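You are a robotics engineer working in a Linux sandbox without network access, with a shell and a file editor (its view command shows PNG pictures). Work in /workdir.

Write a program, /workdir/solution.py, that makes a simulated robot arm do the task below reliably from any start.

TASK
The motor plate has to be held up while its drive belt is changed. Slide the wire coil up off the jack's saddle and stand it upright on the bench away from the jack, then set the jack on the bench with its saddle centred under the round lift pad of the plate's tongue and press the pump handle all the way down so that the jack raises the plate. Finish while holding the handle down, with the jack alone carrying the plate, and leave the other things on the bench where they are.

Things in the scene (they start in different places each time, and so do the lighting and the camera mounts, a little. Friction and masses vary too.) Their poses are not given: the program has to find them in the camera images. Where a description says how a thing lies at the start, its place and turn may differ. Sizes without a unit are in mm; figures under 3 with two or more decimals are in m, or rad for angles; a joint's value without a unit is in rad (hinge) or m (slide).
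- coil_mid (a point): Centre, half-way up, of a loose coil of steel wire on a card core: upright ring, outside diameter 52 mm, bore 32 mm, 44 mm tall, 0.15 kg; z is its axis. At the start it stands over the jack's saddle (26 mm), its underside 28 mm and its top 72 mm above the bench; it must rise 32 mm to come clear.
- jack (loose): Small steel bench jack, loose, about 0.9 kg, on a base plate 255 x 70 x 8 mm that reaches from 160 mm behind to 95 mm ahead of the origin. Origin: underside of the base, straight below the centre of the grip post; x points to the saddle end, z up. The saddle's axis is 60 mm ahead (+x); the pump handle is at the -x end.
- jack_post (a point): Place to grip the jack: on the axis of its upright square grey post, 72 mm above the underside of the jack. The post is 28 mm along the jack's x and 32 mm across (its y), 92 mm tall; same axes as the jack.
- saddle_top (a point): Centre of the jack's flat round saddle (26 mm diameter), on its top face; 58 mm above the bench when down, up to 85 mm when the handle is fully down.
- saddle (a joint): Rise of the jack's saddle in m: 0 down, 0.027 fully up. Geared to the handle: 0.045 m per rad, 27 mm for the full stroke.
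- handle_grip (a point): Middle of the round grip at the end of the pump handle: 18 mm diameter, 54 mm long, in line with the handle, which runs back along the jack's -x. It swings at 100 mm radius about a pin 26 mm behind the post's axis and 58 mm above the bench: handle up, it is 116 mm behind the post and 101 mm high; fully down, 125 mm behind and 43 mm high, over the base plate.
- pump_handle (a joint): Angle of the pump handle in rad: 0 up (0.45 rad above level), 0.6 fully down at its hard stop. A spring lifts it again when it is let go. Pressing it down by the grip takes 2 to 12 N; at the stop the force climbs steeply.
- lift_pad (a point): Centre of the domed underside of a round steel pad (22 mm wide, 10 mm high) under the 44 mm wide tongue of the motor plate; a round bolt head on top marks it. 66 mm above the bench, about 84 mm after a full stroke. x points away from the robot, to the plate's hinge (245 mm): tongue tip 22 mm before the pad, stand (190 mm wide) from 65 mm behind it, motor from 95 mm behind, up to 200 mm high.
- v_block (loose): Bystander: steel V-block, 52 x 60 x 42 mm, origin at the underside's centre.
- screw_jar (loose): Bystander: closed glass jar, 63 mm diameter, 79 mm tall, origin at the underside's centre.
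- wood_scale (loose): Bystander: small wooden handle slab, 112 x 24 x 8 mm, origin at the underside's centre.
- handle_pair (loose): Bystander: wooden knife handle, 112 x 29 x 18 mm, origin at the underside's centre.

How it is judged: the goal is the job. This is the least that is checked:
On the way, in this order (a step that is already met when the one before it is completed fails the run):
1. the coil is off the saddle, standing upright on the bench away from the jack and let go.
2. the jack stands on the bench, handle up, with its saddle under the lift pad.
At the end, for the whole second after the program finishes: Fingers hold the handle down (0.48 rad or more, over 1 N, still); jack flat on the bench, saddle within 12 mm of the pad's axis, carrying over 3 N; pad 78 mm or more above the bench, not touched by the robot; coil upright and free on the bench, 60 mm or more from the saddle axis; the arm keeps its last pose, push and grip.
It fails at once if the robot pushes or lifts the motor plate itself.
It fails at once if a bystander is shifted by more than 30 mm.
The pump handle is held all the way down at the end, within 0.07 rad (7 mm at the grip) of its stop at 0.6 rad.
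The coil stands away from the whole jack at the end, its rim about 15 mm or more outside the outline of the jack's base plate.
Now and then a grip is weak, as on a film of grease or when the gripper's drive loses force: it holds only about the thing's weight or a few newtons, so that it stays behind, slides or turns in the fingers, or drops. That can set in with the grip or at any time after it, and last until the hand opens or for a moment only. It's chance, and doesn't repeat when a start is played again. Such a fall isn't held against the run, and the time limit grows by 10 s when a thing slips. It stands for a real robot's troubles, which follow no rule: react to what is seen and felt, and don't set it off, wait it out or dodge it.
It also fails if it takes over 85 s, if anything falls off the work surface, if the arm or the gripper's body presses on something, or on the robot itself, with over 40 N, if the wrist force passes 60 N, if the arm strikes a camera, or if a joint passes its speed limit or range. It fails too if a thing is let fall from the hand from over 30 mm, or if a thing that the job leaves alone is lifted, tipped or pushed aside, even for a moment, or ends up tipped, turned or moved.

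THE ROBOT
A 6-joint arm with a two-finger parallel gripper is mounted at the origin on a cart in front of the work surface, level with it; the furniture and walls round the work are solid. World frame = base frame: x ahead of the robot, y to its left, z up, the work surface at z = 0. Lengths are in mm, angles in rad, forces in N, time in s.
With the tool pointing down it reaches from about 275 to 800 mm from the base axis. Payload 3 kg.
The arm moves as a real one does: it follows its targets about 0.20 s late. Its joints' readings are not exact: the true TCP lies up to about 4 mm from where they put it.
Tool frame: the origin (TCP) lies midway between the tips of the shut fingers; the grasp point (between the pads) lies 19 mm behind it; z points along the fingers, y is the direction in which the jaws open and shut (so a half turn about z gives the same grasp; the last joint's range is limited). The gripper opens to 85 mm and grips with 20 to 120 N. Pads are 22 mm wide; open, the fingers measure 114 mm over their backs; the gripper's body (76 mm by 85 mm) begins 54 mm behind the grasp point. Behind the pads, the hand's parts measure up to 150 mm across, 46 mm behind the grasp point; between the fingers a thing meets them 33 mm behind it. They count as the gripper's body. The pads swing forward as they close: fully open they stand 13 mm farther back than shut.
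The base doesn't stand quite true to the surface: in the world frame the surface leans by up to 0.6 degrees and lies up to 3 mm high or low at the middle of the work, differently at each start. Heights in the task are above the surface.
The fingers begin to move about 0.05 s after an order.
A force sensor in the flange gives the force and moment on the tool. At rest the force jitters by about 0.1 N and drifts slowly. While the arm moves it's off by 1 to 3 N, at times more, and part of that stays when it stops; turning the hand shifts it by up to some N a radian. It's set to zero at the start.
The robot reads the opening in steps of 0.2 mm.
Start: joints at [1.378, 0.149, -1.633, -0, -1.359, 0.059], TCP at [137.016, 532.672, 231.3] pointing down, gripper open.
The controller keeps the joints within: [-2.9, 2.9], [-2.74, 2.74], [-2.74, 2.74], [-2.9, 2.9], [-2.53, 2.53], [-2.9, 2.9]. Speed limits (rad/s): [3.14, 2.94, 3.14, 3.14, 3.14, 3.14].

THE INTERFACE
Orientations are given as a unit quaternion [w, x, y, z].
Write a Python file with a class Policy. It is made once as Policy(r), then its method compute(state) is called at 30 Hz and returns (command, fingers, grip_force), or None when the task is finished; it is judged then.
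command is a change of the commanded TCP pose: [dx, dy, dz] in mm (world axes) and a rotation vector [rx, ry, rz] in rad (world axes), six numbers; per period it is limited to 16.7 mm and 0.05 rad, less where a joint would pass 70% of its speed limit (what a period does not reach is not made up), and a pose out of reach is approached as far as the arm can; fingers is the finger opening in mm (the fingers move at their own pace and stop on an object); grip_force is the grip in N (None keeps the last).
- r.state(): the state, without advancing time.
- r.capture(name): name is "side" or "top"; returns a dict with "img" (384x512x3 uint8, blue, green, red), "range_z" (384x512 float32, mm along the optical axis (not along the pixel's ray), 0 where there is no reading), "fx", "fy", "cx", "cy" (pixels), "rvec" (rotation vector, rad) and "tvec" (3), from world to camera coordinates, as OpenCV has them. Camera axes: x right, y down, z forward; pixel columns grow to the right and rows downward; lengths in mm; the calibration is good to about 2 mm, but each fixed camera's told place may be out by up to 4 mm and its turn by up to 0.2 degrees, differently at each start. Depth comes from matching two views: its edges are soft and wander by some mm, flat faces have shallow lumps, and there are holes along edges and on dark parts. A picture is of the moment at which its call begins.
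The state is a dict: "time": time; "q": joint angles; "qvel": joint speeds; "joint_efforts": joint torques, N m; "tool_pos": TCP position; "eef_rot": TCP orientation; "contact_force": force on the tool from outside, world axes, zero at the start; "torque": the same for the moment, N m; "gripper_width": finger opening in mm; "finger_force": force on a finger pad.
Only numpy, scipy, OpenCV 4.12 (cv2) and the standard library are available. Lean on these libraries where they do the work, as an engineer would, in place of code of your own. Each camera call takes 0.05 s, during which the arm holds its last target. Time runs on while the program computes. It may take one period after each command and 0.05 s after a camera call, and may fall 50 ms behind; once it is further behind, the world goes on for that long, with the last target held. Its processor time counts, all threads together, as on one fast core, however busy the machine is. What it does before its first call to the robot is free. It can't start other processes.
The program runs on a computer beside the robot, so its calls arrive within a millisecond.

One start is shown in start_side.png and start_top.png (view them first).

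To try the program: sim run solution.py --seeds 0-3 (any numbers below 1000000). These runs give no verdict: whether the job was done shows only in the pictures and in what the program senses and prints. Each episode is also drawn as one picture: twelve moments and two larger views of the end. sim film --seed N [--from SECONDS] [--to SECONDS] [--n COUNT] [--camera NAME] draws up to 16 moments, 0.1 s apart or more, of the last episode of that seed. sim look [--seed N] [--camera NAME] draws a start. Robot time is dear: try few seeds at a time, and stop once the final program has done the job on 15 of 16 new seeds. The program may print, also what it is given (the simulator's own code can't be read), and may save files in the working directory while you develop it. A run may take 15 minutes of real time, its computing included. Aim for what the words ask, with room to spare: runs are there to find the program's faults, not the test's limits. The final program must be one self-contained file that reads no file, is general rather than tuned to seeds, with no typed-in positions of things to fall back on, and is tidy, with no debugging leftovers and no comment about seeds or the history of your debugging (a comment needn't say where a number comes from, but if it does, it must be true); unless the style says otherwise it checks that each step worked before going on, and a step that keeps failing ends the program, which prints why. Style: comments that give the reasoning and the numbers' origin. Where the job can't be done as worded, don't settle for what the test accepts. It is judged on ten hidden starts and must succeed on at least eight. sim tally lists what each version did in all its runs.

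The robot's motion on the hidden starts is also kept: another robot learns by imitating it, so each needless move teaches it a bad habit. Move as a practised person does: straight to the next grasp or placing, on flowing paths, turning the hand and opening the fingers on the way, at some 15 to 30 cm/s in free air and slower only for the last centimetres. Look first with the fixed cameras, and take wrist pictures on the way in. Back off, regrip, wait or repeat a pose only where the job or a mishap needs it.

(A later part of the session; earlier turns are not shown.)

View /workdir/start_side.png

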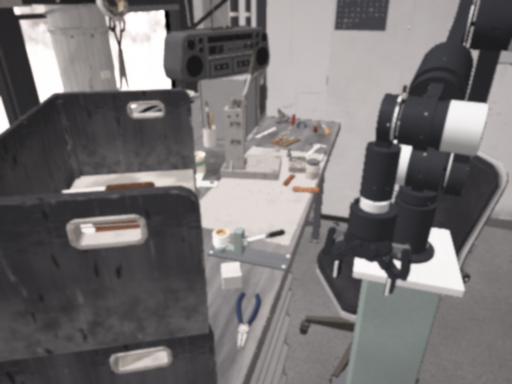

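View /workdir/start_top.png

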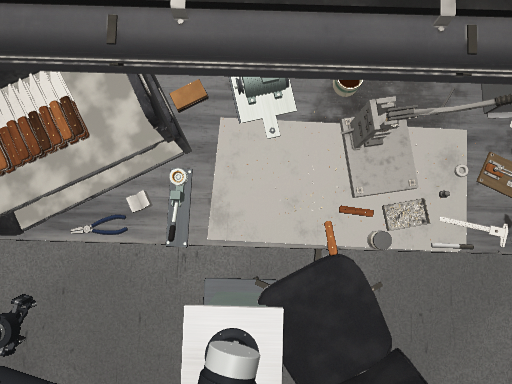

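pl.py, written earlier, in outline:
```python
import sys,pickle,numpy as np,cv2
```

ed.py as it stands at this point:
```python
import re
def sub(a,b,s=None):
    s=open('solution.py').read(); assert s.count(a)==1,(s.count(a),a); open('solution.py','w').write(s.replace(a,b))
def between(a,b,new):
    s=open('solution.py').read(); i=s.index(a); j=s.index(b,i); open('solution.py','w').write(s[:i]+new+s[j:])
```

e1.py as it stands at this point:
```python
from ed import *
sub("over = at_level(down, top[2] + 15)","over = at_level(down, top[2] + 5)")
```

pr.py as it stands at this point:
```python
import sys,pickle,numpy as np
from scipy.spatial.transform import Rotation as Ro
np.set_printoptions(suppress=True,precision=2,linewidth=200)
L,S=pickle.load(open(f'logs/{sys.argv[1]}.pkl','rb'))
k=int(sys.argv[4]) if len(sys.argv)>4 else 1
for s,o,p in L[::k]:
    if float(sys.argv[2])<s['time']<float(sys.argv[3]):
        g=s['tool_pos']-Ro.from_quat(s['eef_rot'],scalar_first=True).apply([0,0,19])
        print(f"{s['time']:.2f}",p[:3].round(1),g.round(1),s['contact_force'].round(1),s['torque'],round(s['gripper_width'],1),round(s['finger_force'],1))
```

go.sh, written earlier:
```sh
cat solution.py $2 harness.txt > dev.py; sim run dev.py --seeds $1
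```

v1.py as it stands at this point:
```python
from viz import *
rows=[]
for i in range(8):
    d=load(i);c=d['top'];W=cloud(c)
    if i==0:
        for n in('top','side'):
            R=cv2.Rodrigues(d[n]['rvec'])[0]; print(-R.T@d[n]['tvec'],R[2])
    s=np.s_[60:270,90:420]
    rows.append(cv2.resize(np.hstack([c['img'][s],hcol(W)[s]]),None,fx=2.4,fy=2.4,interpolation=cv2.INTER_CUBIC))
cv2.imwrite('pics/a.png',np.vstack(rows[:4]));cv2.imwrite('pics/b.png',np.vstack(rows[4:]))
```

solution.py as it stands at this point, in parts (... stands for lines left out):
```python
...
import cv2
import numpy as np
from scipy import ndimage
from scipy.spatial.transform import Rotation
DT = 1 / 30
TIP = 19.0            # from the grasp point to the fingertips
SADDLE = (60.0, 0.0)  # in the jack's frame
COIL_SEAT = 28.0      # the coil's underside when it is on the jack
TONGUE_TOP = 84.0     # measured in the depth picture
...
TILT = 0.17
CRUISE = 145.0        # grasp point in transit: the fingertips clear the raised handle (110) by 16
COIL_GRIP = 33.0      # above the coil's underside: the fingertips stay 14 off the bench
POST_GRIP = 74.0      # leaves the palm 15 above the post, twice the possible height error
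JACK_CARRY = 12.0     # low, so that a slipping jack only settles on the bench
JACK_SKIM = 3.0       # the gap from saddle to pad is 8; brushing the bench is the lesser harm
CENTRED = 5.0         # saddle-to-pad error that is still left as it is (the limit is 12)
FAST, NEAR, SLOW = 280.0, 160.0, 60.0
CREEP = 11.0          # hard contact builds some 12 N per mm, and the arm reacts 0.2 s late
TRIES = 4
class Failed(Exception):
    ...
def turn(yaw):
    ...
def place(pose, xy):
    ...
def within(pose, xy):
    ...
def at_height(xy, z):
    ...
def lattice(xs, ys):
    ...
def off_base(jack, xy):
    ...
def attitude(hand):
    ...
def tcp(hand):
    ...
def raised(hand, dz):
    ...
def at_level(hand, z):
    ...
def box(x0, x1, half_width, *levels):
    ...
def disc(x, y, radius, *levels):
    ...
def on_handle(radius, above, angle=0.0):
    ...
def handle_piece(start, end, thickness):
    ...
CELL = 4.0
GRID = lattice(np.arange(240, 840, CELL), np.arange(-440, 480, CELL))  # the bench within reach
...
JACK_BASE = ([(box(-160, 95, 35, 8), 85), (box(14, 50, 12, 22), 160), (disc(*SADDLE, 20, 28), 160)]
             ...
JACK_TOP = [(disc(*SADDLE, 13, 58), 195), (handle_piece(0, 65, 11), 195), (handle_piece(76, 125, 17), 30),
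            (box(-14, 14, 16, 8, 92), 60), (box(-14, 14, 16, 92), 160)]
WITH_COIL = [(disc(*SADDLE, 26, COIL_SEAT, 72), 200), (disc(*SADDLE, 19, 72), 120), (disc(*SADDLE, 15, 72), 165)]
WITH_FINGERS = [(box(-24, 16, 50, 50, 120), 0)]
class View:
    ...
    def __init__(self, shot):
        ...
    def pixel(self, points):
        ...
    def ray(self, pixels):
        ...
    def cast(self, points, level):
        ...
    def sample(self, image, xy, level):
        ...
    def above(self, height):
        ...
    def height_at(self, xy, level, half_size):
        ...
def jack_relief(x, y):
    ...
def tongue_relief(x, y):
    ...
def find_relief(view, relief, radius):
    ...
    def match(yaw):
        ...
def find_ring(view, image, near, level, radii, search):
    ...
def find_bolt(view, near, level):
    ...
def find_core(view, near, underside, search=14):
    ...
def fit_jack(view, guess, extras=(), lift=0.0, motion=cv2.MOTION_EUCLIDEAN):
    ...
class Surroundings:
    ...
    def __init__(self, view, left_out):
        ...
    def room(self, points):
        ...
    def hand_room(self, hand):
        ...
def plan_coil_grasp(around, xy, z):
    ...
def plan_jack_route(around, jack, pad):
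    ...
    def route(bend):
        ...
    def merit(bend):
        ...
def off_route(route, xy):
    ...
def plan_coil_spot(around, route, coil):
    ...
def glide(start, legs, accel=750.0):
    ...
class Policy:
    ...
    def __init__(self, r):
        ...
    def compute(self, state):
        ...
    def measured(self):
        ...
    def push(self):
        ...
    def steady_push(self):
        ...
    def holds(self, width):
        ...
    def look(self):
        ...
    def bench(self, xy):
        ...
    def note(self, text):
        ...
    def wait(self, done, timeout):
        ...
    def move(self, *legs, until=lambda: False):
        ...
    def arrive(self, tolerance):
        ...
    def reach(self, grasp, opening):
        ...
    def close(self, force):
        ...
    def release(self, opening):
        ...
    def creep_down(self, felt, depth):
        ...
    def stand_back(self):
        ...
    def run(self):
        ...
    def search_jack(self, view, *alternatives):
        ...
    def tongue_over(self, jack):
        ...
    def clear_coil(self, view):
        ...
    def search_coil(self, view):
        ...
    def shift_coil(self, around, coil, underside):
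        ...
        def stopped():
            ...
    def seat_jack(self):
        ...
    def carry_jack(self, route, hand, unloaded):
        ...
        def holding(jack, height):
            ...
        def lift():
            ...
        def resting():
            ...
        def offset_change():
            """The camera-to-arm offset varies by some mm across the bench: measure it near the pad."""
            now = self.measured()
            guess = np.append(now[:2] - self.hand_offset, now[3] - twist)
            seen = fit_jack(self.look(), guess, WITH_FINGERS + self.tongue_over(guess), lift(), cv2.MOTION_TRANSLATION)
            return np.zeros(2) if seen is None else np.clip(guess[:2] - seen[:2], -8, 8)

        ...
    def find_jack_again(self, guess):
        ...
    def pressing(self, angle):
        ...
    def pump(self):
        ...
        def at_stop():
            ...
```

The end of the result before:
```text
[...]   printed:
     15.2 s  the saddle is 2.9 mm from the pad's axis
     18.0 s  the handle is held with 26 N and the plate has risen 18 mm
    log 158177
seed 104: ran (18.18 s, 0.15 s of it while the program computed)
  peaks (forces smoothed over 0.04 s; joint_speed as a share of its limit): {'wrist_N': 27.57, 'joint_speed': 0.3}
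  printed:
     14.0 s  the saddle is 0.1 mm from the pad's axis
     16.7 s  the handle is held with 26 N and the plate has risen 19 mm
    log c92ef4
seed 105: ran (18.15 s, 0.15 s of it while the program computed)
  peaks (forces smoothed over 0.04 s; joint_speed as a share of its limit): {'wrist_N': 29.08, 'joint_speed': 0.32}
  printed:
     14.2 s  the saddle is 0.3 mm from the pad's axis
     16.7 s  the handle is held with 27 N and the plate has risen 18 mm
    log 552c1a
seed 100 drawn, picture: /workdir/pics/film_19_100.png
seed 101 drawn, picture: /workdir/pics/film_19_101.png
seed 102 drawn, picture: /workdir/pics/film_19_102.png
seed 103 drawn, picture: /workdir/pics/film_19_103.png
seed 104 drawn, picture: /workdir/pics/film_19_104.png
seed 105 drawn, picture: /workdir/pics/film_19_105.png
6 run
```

```bash
cd /workdir; cat > an.py <<'E'
import sys,pickle,solution
from solution import *
np.set_printoptions(suppress=True,precision=1,linewidth=200)
sc=[];E=cv2.findTransformECC
def W(*a):
    r=E(*a);sc.append(r[0]);return r
cv2.findTransformECC=W
ims=[]
for h in sys.argv[1:]:
    L,S=pickle.load(open(f'logs/{h}.pkl','rb'));T=[View(c) for n,s,c in S if n=='top'];ST=[s for n,s,c in S if n=='top']
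    class P: pad=find_relief(T[0],tongue_relief,115)
    P.pad[:2]=find_bolt(T[0],P.pad[:2],84)
    def hand(k): P.state=ST[k]; return Policy.measured(P)
    j0=fit_jack(T[0],find_relief(T[0],jack_relief,160),WITH_COIL);s=[sc[-1]]
    if len(T)!=7: print(h,'irregular',len(T));continue
    j1=fit_jack(T[1],j0);s+=[sc[-1]]
    j2=fit_jack(T[2],j1,WITH_FINGERS);s+=[sc[-1]];h2=hand(2);h3=hand(3)
    g=np.r_[h3[:2]+j2[:2]-h2[:2],j2[2]+h3[3]-h2[3]]
    j3=fit_jack(T[3],g,WITH_FINGERS+Policy.tongue_over(P,g),5,0);s+=[sc[-1]]
    if j3 is None:j3=g*np.nan
    g=np.r_[place(P.pad,(-60,0)),P.pad[2]]
    j4=fit_jack(T[4],g,Policy.tongue_over(P,g));s+=[sc[-1]]
    j6=fit_jack(T[6],g,Policy.tongue_over(P,g))
    b=find_bolt(T[6],P.pad[:2],102)
    u=np.array([1,1,57.3])
    print(h,np.round(s,2).tolist(),'nudge',(j1-j0)*u,'off2',(j2-h2[[0,1,3]])*u,'off3',(j3-h3[[0,1,3]])*u,'seat',place(j4,SADDLE)-P.pad[:2],round((j4[2]-P.pad[2])*57.3,1),'end',place(j6,SADDLE)-P.pad[:2] if j6 is not None else None,b-P.pad[:2])
    ims.append(np.hstack([T[k].sample(T[k].bgr,place(gg,lattice(np.arange(130,-170,-.7),np.arange(55,-55,-.7))),50) for k,gg in((2,j2),(3,h3[[0,1,3]]),(4,g),(6,g))]))
while len(ims)%3: ims.append(ims[0]*0)
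cv2.imwrite('pics/a.png',np.vstack([np.hstack(ims[i:i+3]) for i in range(0,len(ims),3)]))
E
python3 an.py 3cf1a8 973f35 63bc49 158177 c92ef4 552c1a 9621ad 5a2c75
```

View /workdir/pics/a.png

```text
3cf1a8 [0.93, 0.94, 0.94, 0.9, 0.91] nudge [-1.2 -5.3 -3.3] off2 [-1.6 -7.1 -0.9] off3 [-2.2 -5.8 -0.9] seat [ 0.3 -2.2] -0.4 end [ 0.6 -2.3] [ 1.5 -0.2]
973f35 [0.94, 0.95, 0.96, 0.94, 0.88] nudge [-1.3 -2.1 -1.7] off2 [-0.2 -0.3 -0. ] off3 [ 1.4 -1.7 -0. ] seat [-3.3  0.5] -0.5 end [-3.6  0.2] [ 1. -0.]
63bc49 [0.92, 0.95, 0.96, 0.96, 0.91] nudge [-2.1 -0.5 -0.5] off2 [1.2 4.6 0.9] off3 [0.6 2.3 0.9] seat [-1.1 -0.2] -0.0 end [-0.6 -0.1] [1.2 0. ]
158177 [0.93, 0.95, 0.96, 0.94, 0.96] nudge [-2.9  2.7  1.4] off2 [1.1 7.6 1.2] off3 [1.3 6.7 1.2] seat [-2.9  0.1] -0.2 end [-1.8  0.4] [1.4 0.2]
c92ef4 [0.91, 0.94, 0.95, 0.91, 0.87] nudge [-1.9 -2.3 -1.9] off2 [-0.7 -1.5 -0.2] off3 [-0.8 -1.7 -0.2] seat [-0. -0.] -0.1 end [-0.6  0.6] [1.6 0.4]
552c1a [0.93, 0.94, 0.95, 0.94, 0.89] nudge [-2.8  0.9  0.1] off2 [1.2 6.4 0.7] off3 [0.2 4.4 0.7] seat [-0.3  0. ] 0.5 end [-1.5 -0.6] [1.1 0.3]
9621ad [0.94, 0.96, 0.96, 0.93, 0.89] nudge [-2.  -1.5 -1.3] off2 [-0.2 -0.3  0.1] off3 [-0.1 -1.6  0.1] seat [-0.1 -0.3] 0.2 end [-0.  -0.7] [1.4 0.2]
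5a2c75 [0.94, 0.94, 0.96, 0.95, 0.93] nudge [-1.9 -1.7 -1.2] off2 [ 0.3 -0.5  0.1] off3 [ 3.  -1.6  0.1] seat [-3.7  0.3] 0.4 end [-4.9  0.3] [ 0.9 -0. ]
```

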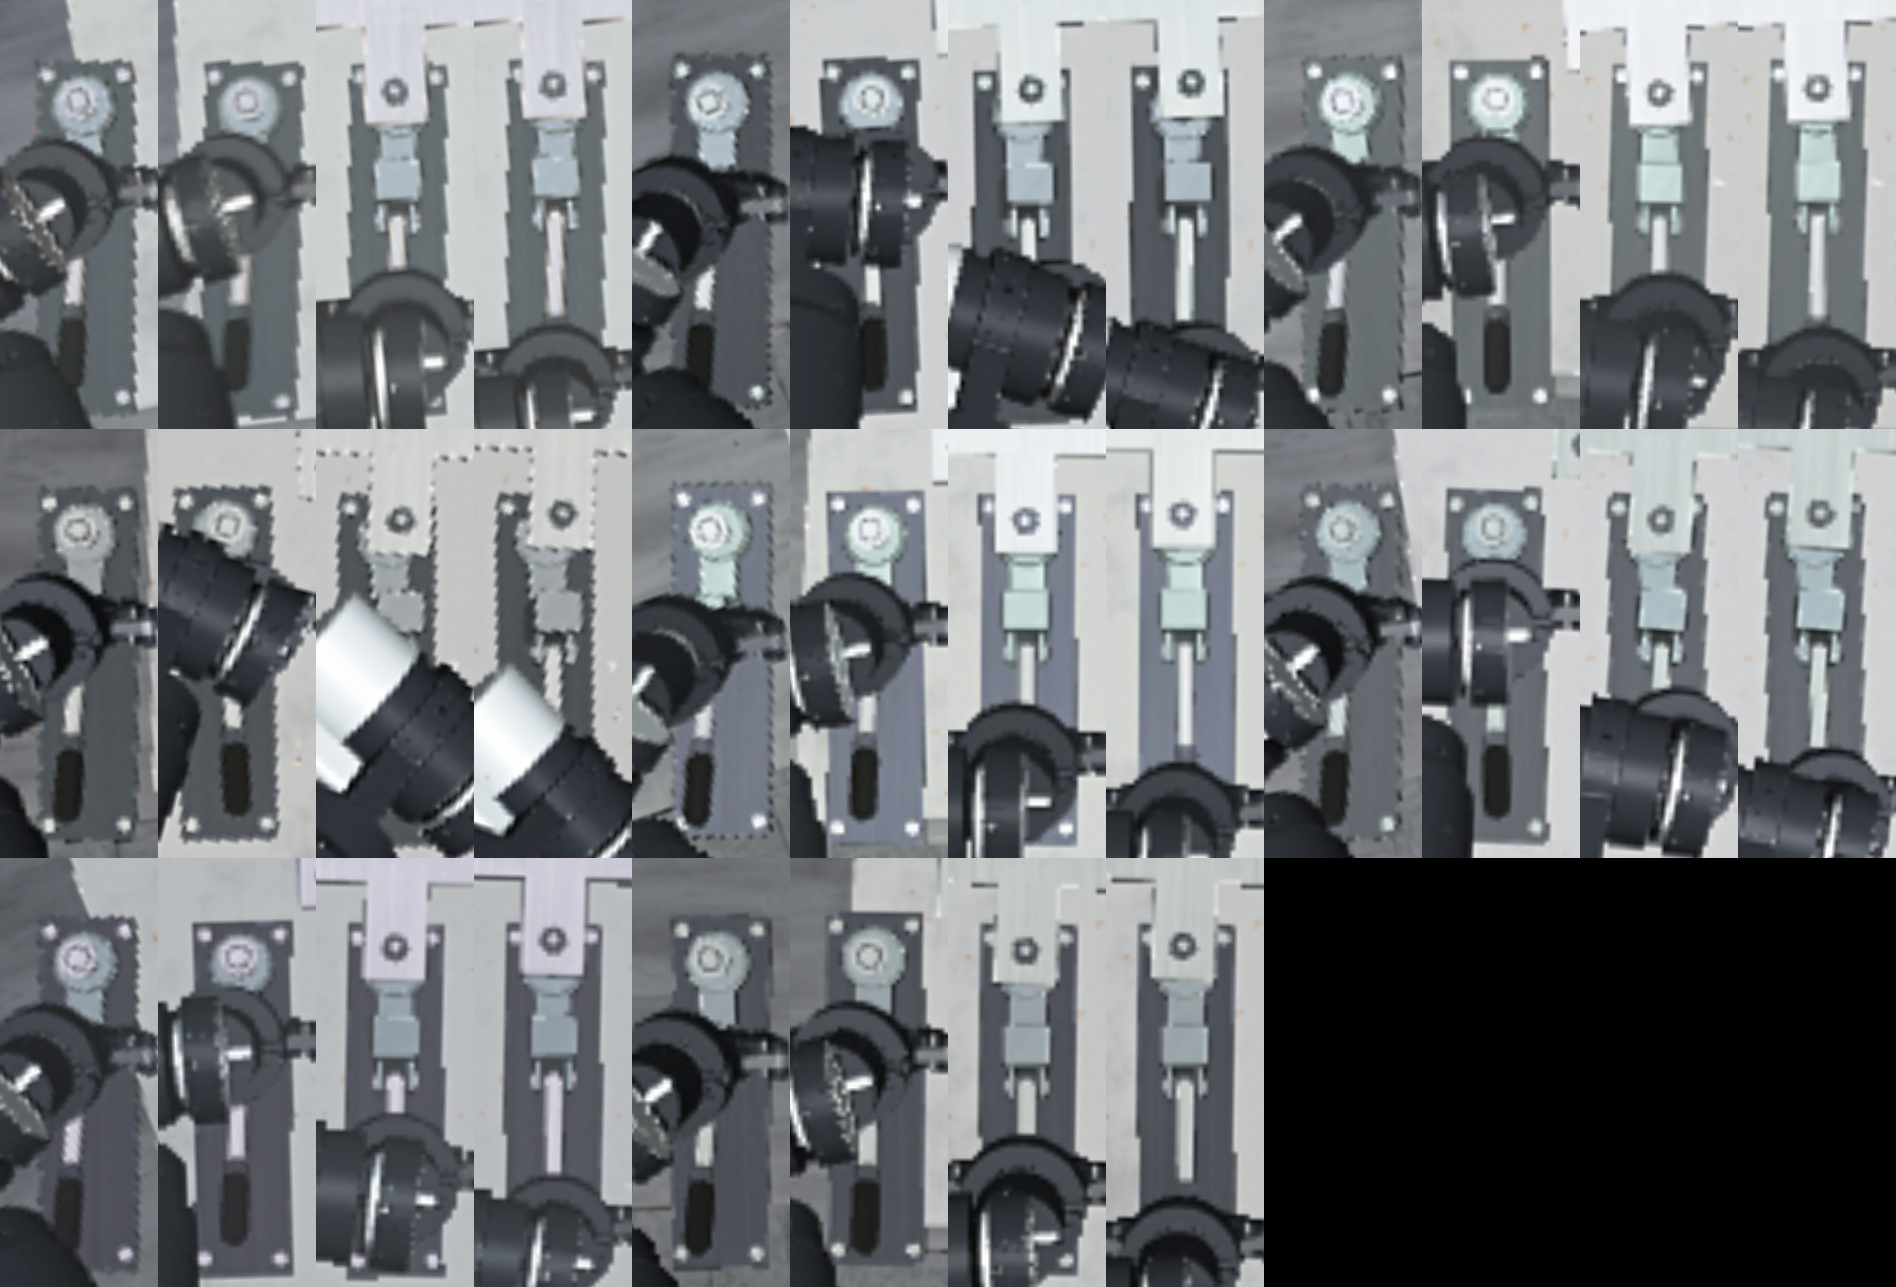

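```bash
cd /workdir; cat > cr.py <<'E'
import sys;from pl import *
ims=[]
for h in sys.argv[1:]:
    L,S=pickle.load(open(f'logs/{h}.pkl','rb'))
    i=np.where([abs(l[0]['gripper_width']-31.5)<1.5 and l[0]['finger_force']>10 for l in L])[0]
    L=L[i[0]-5:i[-1]+6];g=lambda k:np.array([l[0][k] for l in L]);t=g('time')
    F=g('contact_force')-g('contact_force')[:4].mean(0);T=g('torque')-g('torque')[:4].mean(0)
    ims.append(np.hstack([plot([(h+n,y)],t,W=620,H=170) for n,y in((' z',g('tool_pos')[:,2]-g('tool_pos')[6,2]),(' F',np.clip(F,-12,4)),(' T',np.clip(T,-.6,.6)))]))
cv2.imwrite('pics/a.png',np.vstack(ims))
E
python3 cr.py 3cf1a8 973f35 63bc49 158177 c92ef4 552c1a 9621ad 5a2c75
```

View /workdir/pics/a.png

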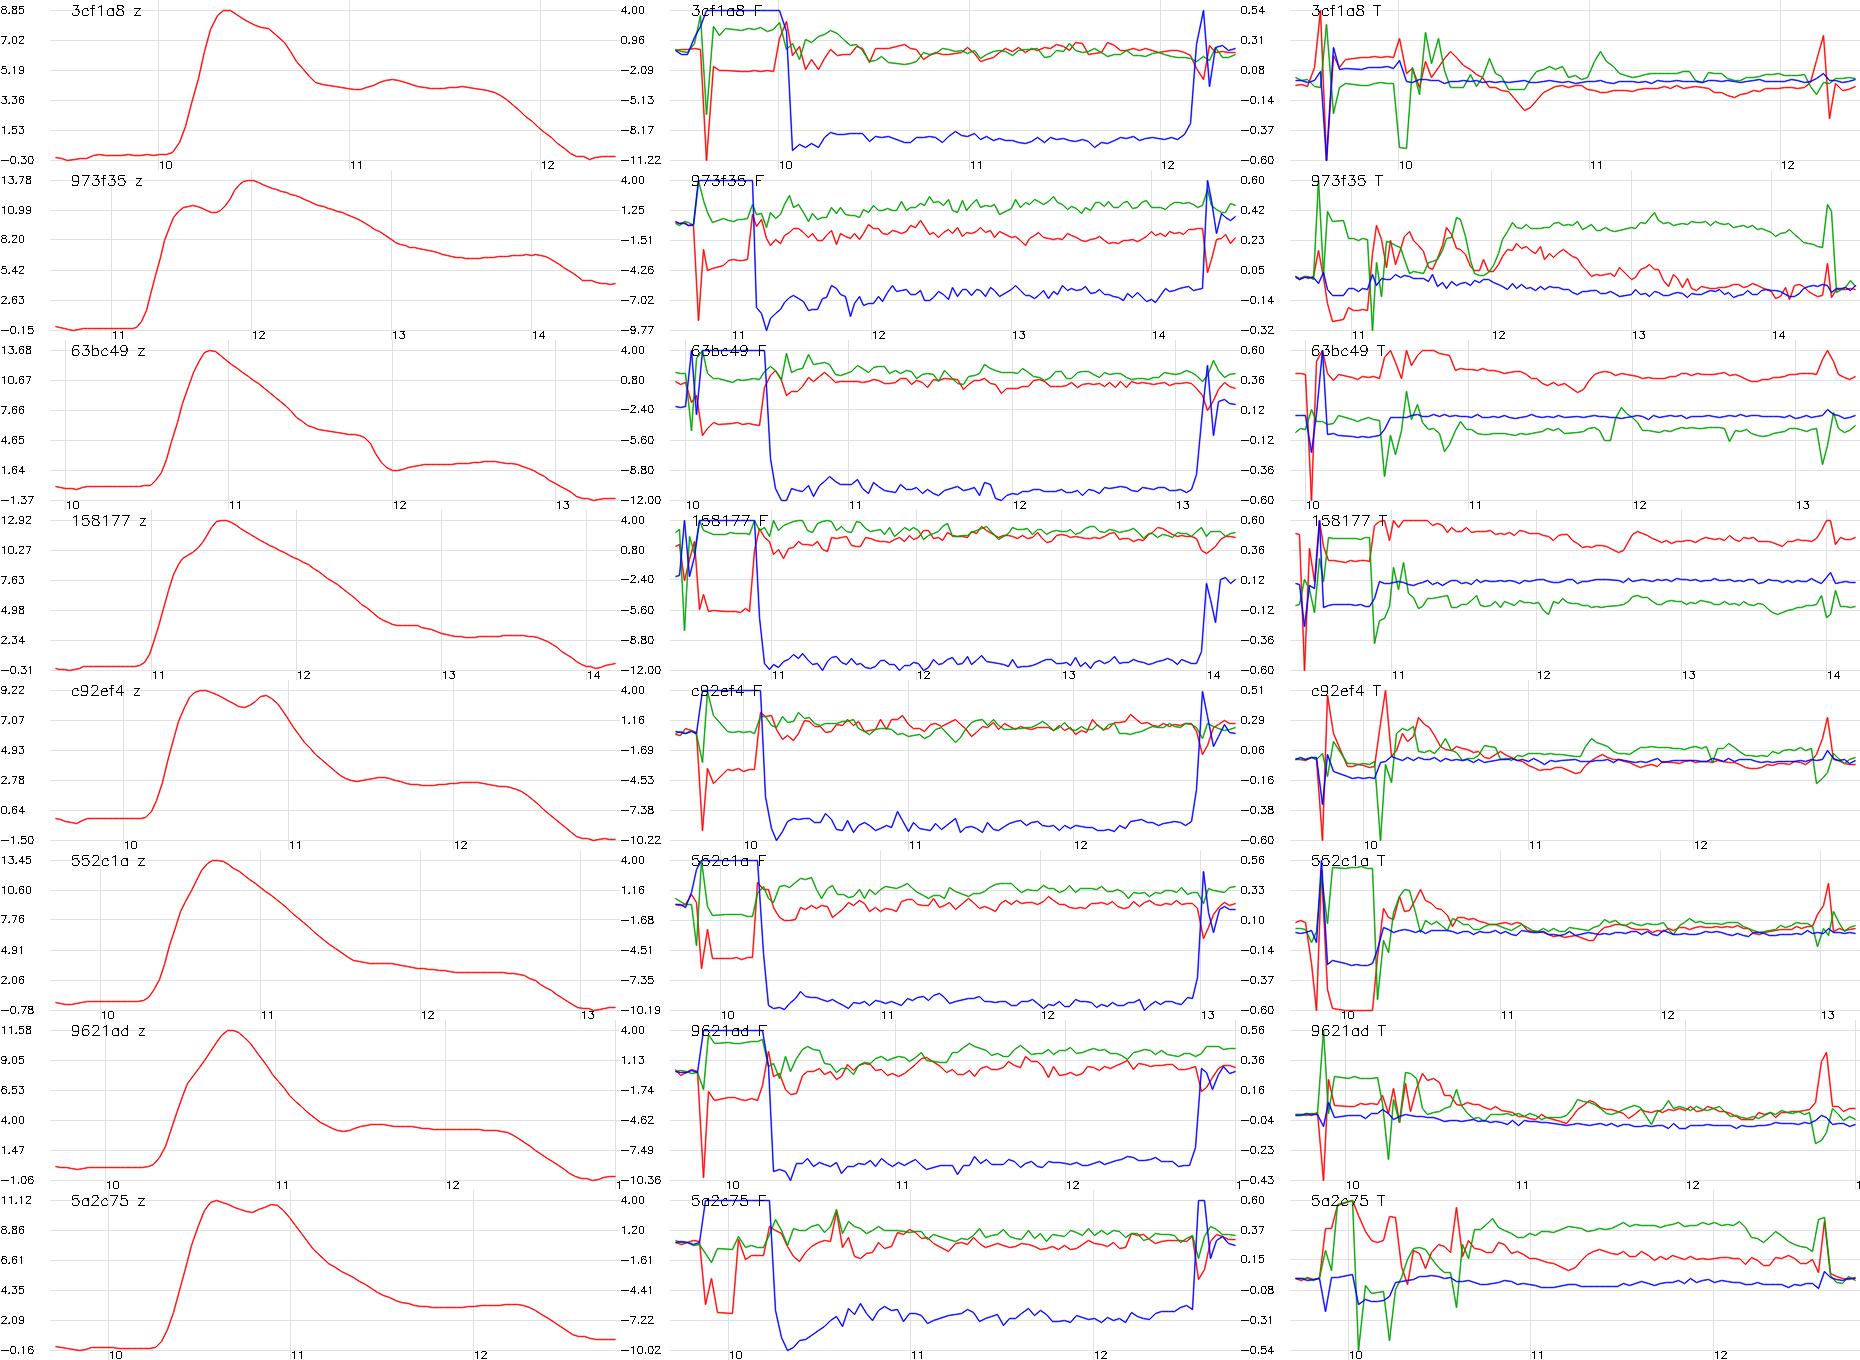

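```bash
cd /workdir; cat > e1.py <<'E'
from ed import *
sub('''            """The camera-to-arm offset varies by some mm across the bench: measure it near the pad."""
''','''            """The camera-to-arm offset varies by some mm across the bench: measure it near the pad.

            Only the sideways part is used, as a jack that has pitched in the fingers falsifies the rest.
            """
''')
sub("return np.zeros(2) if seen is None else np.clip(guess[:2] - seen[:2], -8, 8)",
"return turn(guess[2]) @ (0, 0 if seen is None else np.clip(-within(guess, seen[:2])[1], -8, 8))")
E
python3 e1.py
cat > fault.txt <<'E'

import hashlib as _hh
MODES={'6674ac':'stay','b7ad3f':'mid','68cf4b':'edge','c16e63':'jstay','a9698b':'jmid'}
_Q=Policy
class Policy(_Q):
    g0=None;on=False;done=False
    def compute(s,st):
        out=super().compute(st)
        if out is None: return out
        m=MODES.get(_hh.md5(s._r.shots[0][2]['tvec'].tobytes()).hexdigest()[:6])
        if m is None or s.done: return out
        W=31 if m[0]=='j' else 51.5;p=st['tool_pos']
        if s.g0 is None and abs(st['gripper_width']-W)<2 and st['finger_force']>10: s.g0=p.copy()
        if s.g0 is None: return out
        lat=np.linalg.norm((p-s.g0)[:2])
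        if not s.on and lat>={'stay':0,'mid':130,'edge':8,'edge2':25,'jstay':0,'jmid':90,'jlate':190}[m]: s.on=True;s.t0=st['time'];print('FAULT',m,st['time'])
        if s.on:
            if out[1]>0 or (m=='stay' and p[2]-s.g0[2]>34) or (m[0] in 'me' and st['time']>s.t0+.2): s.done=True;return out
            return out[0],W+2.2,out[2]
        return out
E
sh go.sh 1-5 fault.txt
```

```text
seed 1: ran (24.72 s, 0.34 s of it while the program computed)
  peaks (forces smoothed over 0.04 s; joint_speed as a share of its limit): {'wrist_N': 27.76, 'joint_speed': 0.31}
  printed:
    FAULT stay 3.8917
      4.6 s  the coil slipped out of the fingers
     20.5 s  the saddle is 0.4 mm from the pad's axis
     23.3 s  the handle is held with 26 N and the plate has risen 19 mm
    log 6674ac
seed 2: ran (8.97 s, 0.3 s of it while the program computed)
  peaks (forces smoothed over 0.04 s; joint_speed as a share of its limit): {'wrist_N': 11.86, 'joint_speed': 0.21}
  printed:
    FAULT mid 5.2917
      5.6 s  the coil slipped out of the fingers
    Stopped: the coil is not seen standing anywhere
    log b7ad3f
seed 3: ran (8.27 s, 0.31 s of it while the program computed)
  peaks (forces smoothed over 0.04 s; joint_speed as a share of its limit): {'wrist_N': 11.13, 'joint_speed': 0.21}
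  printed:
    FAULT edge 4.7667
      5.1 s  the coil slipped out of the fingers
    Stopped: the coil is not seen standing anywhere
    log 68cf4b
seed 4: ran (37.26 s, 0.19 s of it while the program computed)
  peaks (forces smoothed over 0.04 s; joint_speed as a share of its limit): {'wrist_N': 20.65, 'joint_speed': 0.32}
  printed:
    FAULT jstay 10.125
     10.7 s  the jack slipped in the fingers
     21.9 s  the jack is not seen under the tongue
     26.9 s  the post was not gripped
     32.9 s  the post was not gripped
    Stopped: the jack could not be seated and pumped
    log c16e63
seed 5: ran (36.76 s, 0.14 s of it while the program computed)
  peaks (forces smoothed over 0.04 s; joint_speed as a share of its limit): {'wrist_N': 26.55, 'joint_speed': 0.39}
  printed:
    FAULT jmid 11.0917
     11.2 s  the jack slipped in the fingers
     16.9 s  the post was not gripped
     26.1 s  the jack is not seen under the tongue
     33.4 s  the jack is not seen under the tongue
    Stopped: the jack could not be seated and pumped
    log a9698b
seed 1 drawn, picture: /workdir/pics/film_24_1.png
seed 2 drawn, picture: /workdir/pics/film_24_2.png
seed 3 drawn, picture: /workdir/pics/film_24_3.png
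seed 4 drawn, picture: /workdir/pics/film_24_4.png
seed 5 drawn, picture: /workdir/pics/film_24_5.png
5 run
```

```bash
cd /workdir; cat > sh.py <<'E'
import sys,pickle,cv2,numpy as np
ims=[]
for h in sys.argv[1:]:
    L,S=pickle.load(open(f'logs/{h}.pkl','rb'))
    for n,st,c in S[1:]:
        im=cv2.resize(c['img'][100:260,140:340] if n=='top' else c['img'][150:310,160:360],None,fx=1.6,fy=1.6,interpolation=2)
        cv2.putText(im,f"{h} {st['time']:.1f}",(3,15),0,.5,(0,255,255));ims.append(im)
while len(ims)%6: ims.append(ims[0]*0)
cv2.imwrite('pics/b.png',np.vstack([np.hstack(ims[i:i+6]) for i in range(0,len(ims),6)]))
E
python3 sh.py b7ad3f 68cf4b c16e63 a9698b; python3 pr.py c16e63 10.2 15 4
```

View /workdir/pics/b.png

```text
10.38 [474.4 143.   84.4] [474.3 143.7  75.5] [ 1.5  6.1 -0.2] [ 0.26  0.06 -0.04] 33.1 0.0
10.51 [477.7 135.8  91. ] [473.6 143.3  75.7] [ 4.6  8.2 -2.9] [ 0.55 -0.33  0.04] 33.1 1.2
10.64 [485.6 117.3  90.5] [471.4 140.4  81.1] [ 1.5  8.1 -2.4] [0.58 0.03 0.01] 33.1 0.8
10.78 [475.8 134.5  87.2] [477.3 130.7  86.7] [-0.3  9.  -2.4] [ 0.79  0.48 -0.01] 33.1 2.4
10.91 [475.8 134.5  87.2] [480.3 119.3  86.7] [ 1.6  6.1 -0.2] [ 0.22  0.04 -0.05] 44.0 0.0
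11.04 [475.8 134.5  87.9] [481.1 119.5  87.5] [ 1.4  6.5 -0.4] [ 0.25  0.05 -0.05] 63.1 0.0
11.22 [475.8 134.5  97.6] [483.  119.9  89.5] [ 1.1  6.1 -0.4] [ 0.25  0.05 -0.03] 74.5 0.0
11.36 [475.8 134.5 118.2] [484.9 120.5  94.1] [ 1.2  6.3 -1.3] [ 0.26  0.03 -0.03] 83.1 0.0
11.49 [475.4 133.5 139.4] [484.1 119.8 108.6] [ 2.1  6.1 -1.6] [ 0.24  0.06 -0.04] 83.1 0.0
11.62 [471.4 124.7 152.6] [484.7 119.6 129.2] [ 1.8  6.  -1.2] [ 0.26  0.02 -0.01] 83.1 0.0
11.76 [462.4 104.9 156.8] [482.8 115.3 147. ] [ 1.2  7.1 -1.6] [ 0.27  0.08 -0.02] 83.1 0.0
11.89 [448.1  73.4 158.7] [480.3 103.3 160.3] [1.7 6.6 1. ] [ 0.29  0.01 -0.02] 83.1 0.0
12.03 [432.7  39.5 160.8] [468.9  78.9 163.7] [ 1.9  6.4 -0.1] [ 0.29  0.04 -0.04] 83.1 0.0
12.16 [417.4   5.6 162.9] [454.6  47.3 166.1] [1.6 6.9 0.2] [ 0.27  0.04 -0.04] 83.1 0.0
12.29 [402.  -28.3 164.9] [439.7  13.6 168.5] [ 1.4  6.9 -1.2] [ 0.25  0.02 -0.03] 83.1 0.0
12.43 [386.6 -62.2 167. ] [424.5 -20.4 170.7] [ 1.4  5.9 -0.8] [ 0.24  0.04 -0.03] 83.1 0.0
12.56 [371.2 -96.1 169.1] [409.2 -54.6 172.9] [ 1.6  6.1 -0.8] [ 0.25  0.05 -0.03] 83.1 0.0
12.69 [ 355.8 -130.   171.1] [393.9 -88.7 175.1] [ 2.3  6.9 -0.4] [ 0.25  0.05 -0.04] 83.1 0.0
12.82 [ 341.2 -162.3  173.1] [ 378.6 -122.9  177.2] [ 2.2  6.6 -0.6] [ 0.28  0.03 -0.03] 83.1 0.0
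12.96 [ 331.4 -183.8  174.4] [ 363.4 -156.5  179.4] [ 1.8  6.  -0.3] [ 0.24  0.03 -0.04] 83.1 0.0
13.09 [ 327.2 -193.   175. ] [ 349.  -183.8  179.2] [ 2.   6.  -0.4] [ 0.22  0.04 -0.04] 83.1 0.0
13.22 [ 327.  -193.7  175. ] [ 338.9 -200.2  178.6] [ 1.8  5.4 -1.1] [ 0.21  0.05 -0.04] 83.1 0.0
13.36 [ 327.  -193.7  175. ] [ 335.7 -206.8  179.5] [ 1.6  6.4 -0.5] [ 0.25  0.04 -0.04] 83.1 0.0
13.49 [ 327.  -193.7  175. ] [ 335.5 -208.2  179.7] [ 2.   6.5 -0.5] [ 0.27  0.03 -0.03] 83.1 0.0
13.62 [ 327.  -193.7  175. ] [ 335.2 -208.2  178.5] [ 2.1  6.8 -0.6] [ 0.27  0.03 -0.03] 83.1 0.0
13.76 [ 327.  -193.7  175. ] [ 335.1 -208.3  177.9] [ 2.1  6.5 -0.5] [ 0.26  0.03 -0.03] 83.1 0.0
13.99 [ 329.8 -187.6  174.6] [ 335.  -208.4  177.7] [ 2.3  6.7 -0.5] [ 0.27  0.01 -0.03] 77.4 0.0
14.12 [ 338.2 -169.5  173.5] [ 335.4 -207.7  177.7] [ 1.7  6.1 -0.8] [ 0.22  0.06 -0.03] 72.0 0.0
14.26 [ 352.2 -139.6  171.6] [ 342.3 -196.3  177.7] [ 1.8  5.5 -0.8] [ 0.21  0.04 -0.03] 72.0 0.0
14.39 [ 367.9 -105.9  169.5] [ 353.8 -174.8  177.8] [ 1.9  5.4 -0.8] [ 0.22  0.04 -0.03] 72.0 0.0
14.53 [383.7 -72.1 167.3] [ 367.2 -144.3  177.1] [2.2 5.1 1. ] [ 0.21  0.04 -0.05] 72.0 0.0
14.66 [399.5 -38.3 165.2] [ 379.4 -110.7  171.7] [ 2.1  5.8 -0.3] [ 0.25  0.04 -0.04] 72.0 0.0
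14.79 [415.2  -4.5 163.1] [394.2 -77.4 168.6] [ 1.9  5.6 -0.8] [ 0.25  0.03 -0.05] 72.0 0.0
14.93 [431.   29.2 161. ] [410.3 -44.  166.9] [ 2.3  5.8 -0.8] [ 0.22  0.03 -0.04] 72.0 0.0
```

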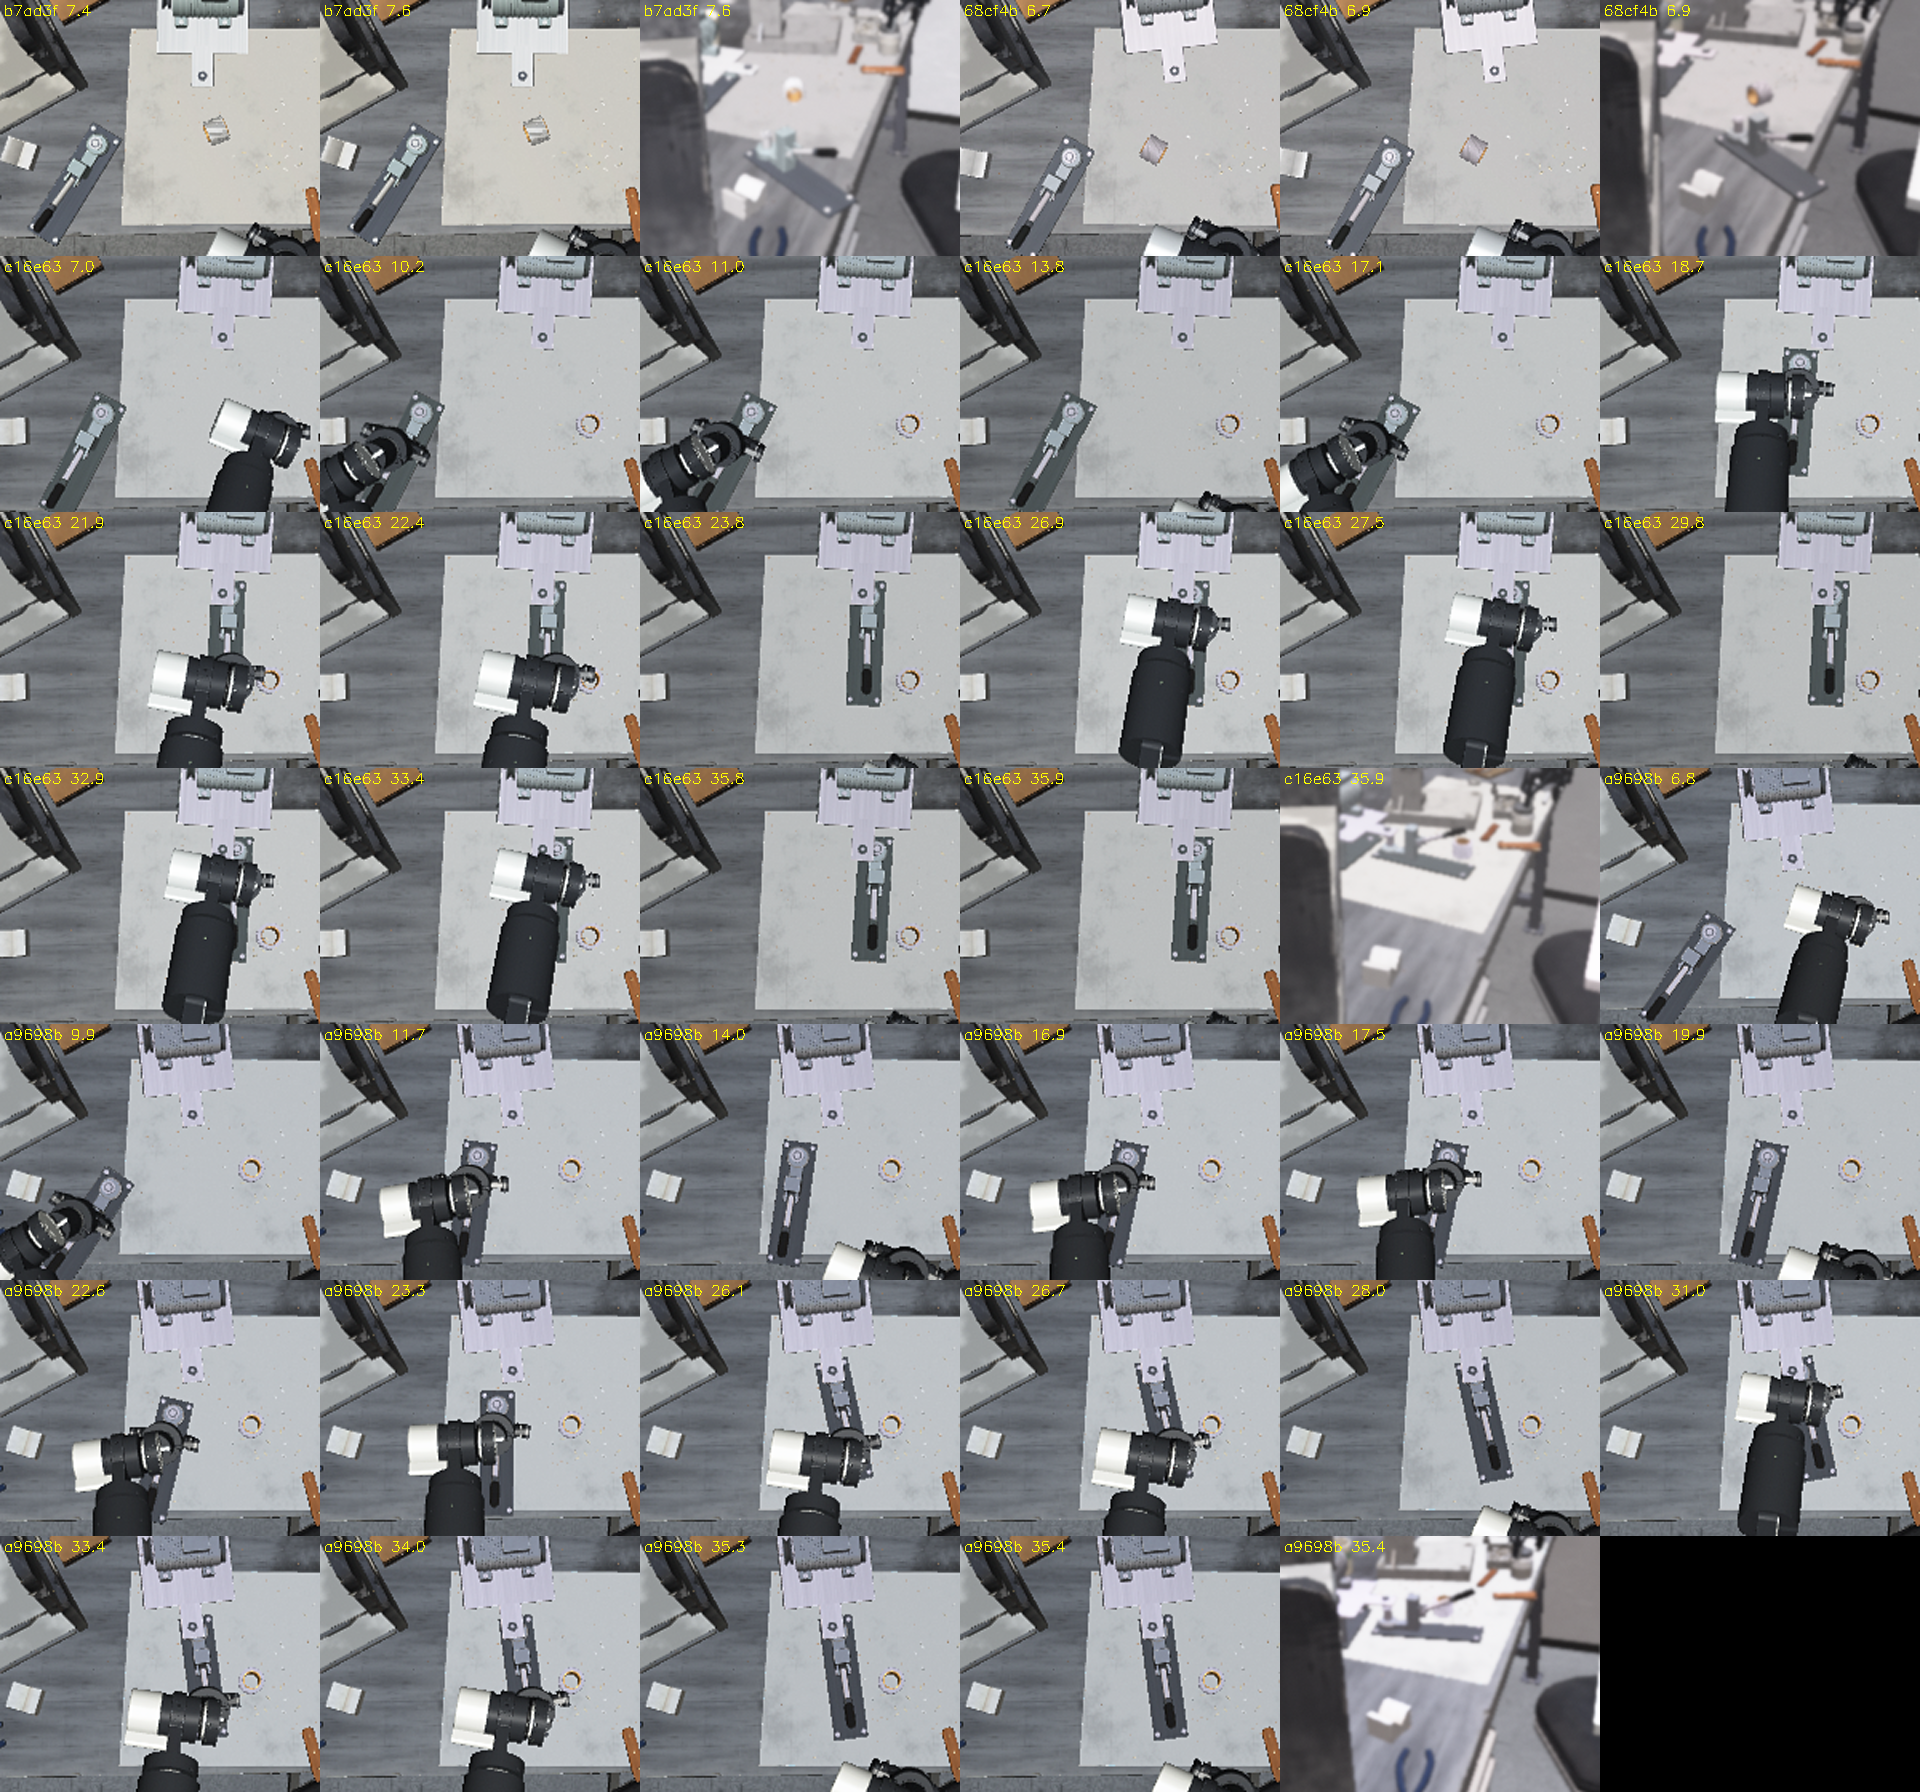

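```bash
cd /workdir; cat > t4.py <<'E'
from solution import *
import pickle,glob
from scipy import optimize
np.set_printoptions(suppress=True,precision=3)
ims=[]
for h in('b7ad3f','68cf4b'):
    L,S=pickle.load(open(f'logs/{h}.pkl','rb'));pickle.dump((L,S),open(f'data/lying_{h}.pkl','wb'));a,b=View(S[0][2]),View(S[1][2])
    m=((b.height>30)&(b.height<70)&(a.height<15)).astype('u1');n,lab,st,ce=cv2.connectedComponentsWithStats(cv2.morphologyEx(m,cv2.MORPH_OPEN,np.ones((5,5))));print(st[:,4])
    k=1+st[1:,4].argmax();c=b.cloud[lab==k].mean(0);print(c)
    g=lattice(np.arange(50,-50,-.25),np.arange(50,-50,-.25))+c[:2]
    G=lambda x:cv2.cvtColor(np.clip(x,0,255).astype('u1'),8)
    ims.append(np.hstack([b.sample(b.bgr,g,35),G(b.sample(b.orange,g,35)*2+50),G(b.sample(b.height,g,35)*4),G(b.sample(abs(b.bgr.astype('f4')-a.bgr).max(2),g,35)*6)]))
cv2.imwrite('pics/a.png',np.vstack(ims))
Q=[];X=[];R=[]
for f in glob.glob('logs/*'):
    for s,_,_ in pickle.load(open(f,'rb'))[0][::15]: Q.append(s['q']);X.append(s['tool_pos']);R.append(s['eef_rot'])
Q=np.array(Q);X=np.array(X);R=Rotation.from_quat(R,scalar_first=True);print(Q.min(0),Q.max(0))
Z=R.apply([0,0,1])
def res(p):
    h,l1,l2,e,d1,d2,t=p
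    a=Q[:,1]-Q[:,2]
    r=l1*np.sin(Q[:,1])+l2*np.sin(a)+e*np.cos(a);z=h+l1*np.cos(Q[:,1])+l2*np.cos(a)-e*np.sin(a)
    c,s=np.cos(Q[:,0]),np.sin(Q[:,0]);T=np.c_[-s,c,0*c];F=np.c_[np.sin(a)*c,np.sin(a)*s,np.cos(a)]
    ax=np.cross(F,Z);ax/=np.linalg.norm(ax,axis=1)[:,None]
    res.q5=np.arccos((F*Z).sum(1))+Q[:,4];res.ax=(ax*T).sum(1)-np.cos(Q[:,3])
    return (np.c_[r*c,r*s,z]+d1*T+d2*ax+t*Z-X).ravel()
o=optimize.least_squares(res,[280,400,500,0,0,-30,320]);print(o.x,o.fun.std(),abs(res.q5).max(),abs(res.ax).max())
E
python3 t4.py
```

View /workdir/pics/a.png

```text
[196425    183]
[ 547.132 -103.137   47.97 ]
[196485    123]
[506.775 -56.177  45.96 ]
[-0.513 -0.416 -2.341 -0.196 -1.36  -0.8  ] [ 1.378  0.464 -1.631  0.147 -0.701  1.18 ]
[282.99 376.83 504.3   -0.    18.08 -50.44 318.57] 5.480426496140892e-12 6.661338147750939e-16 2.220446049250313e-16
```

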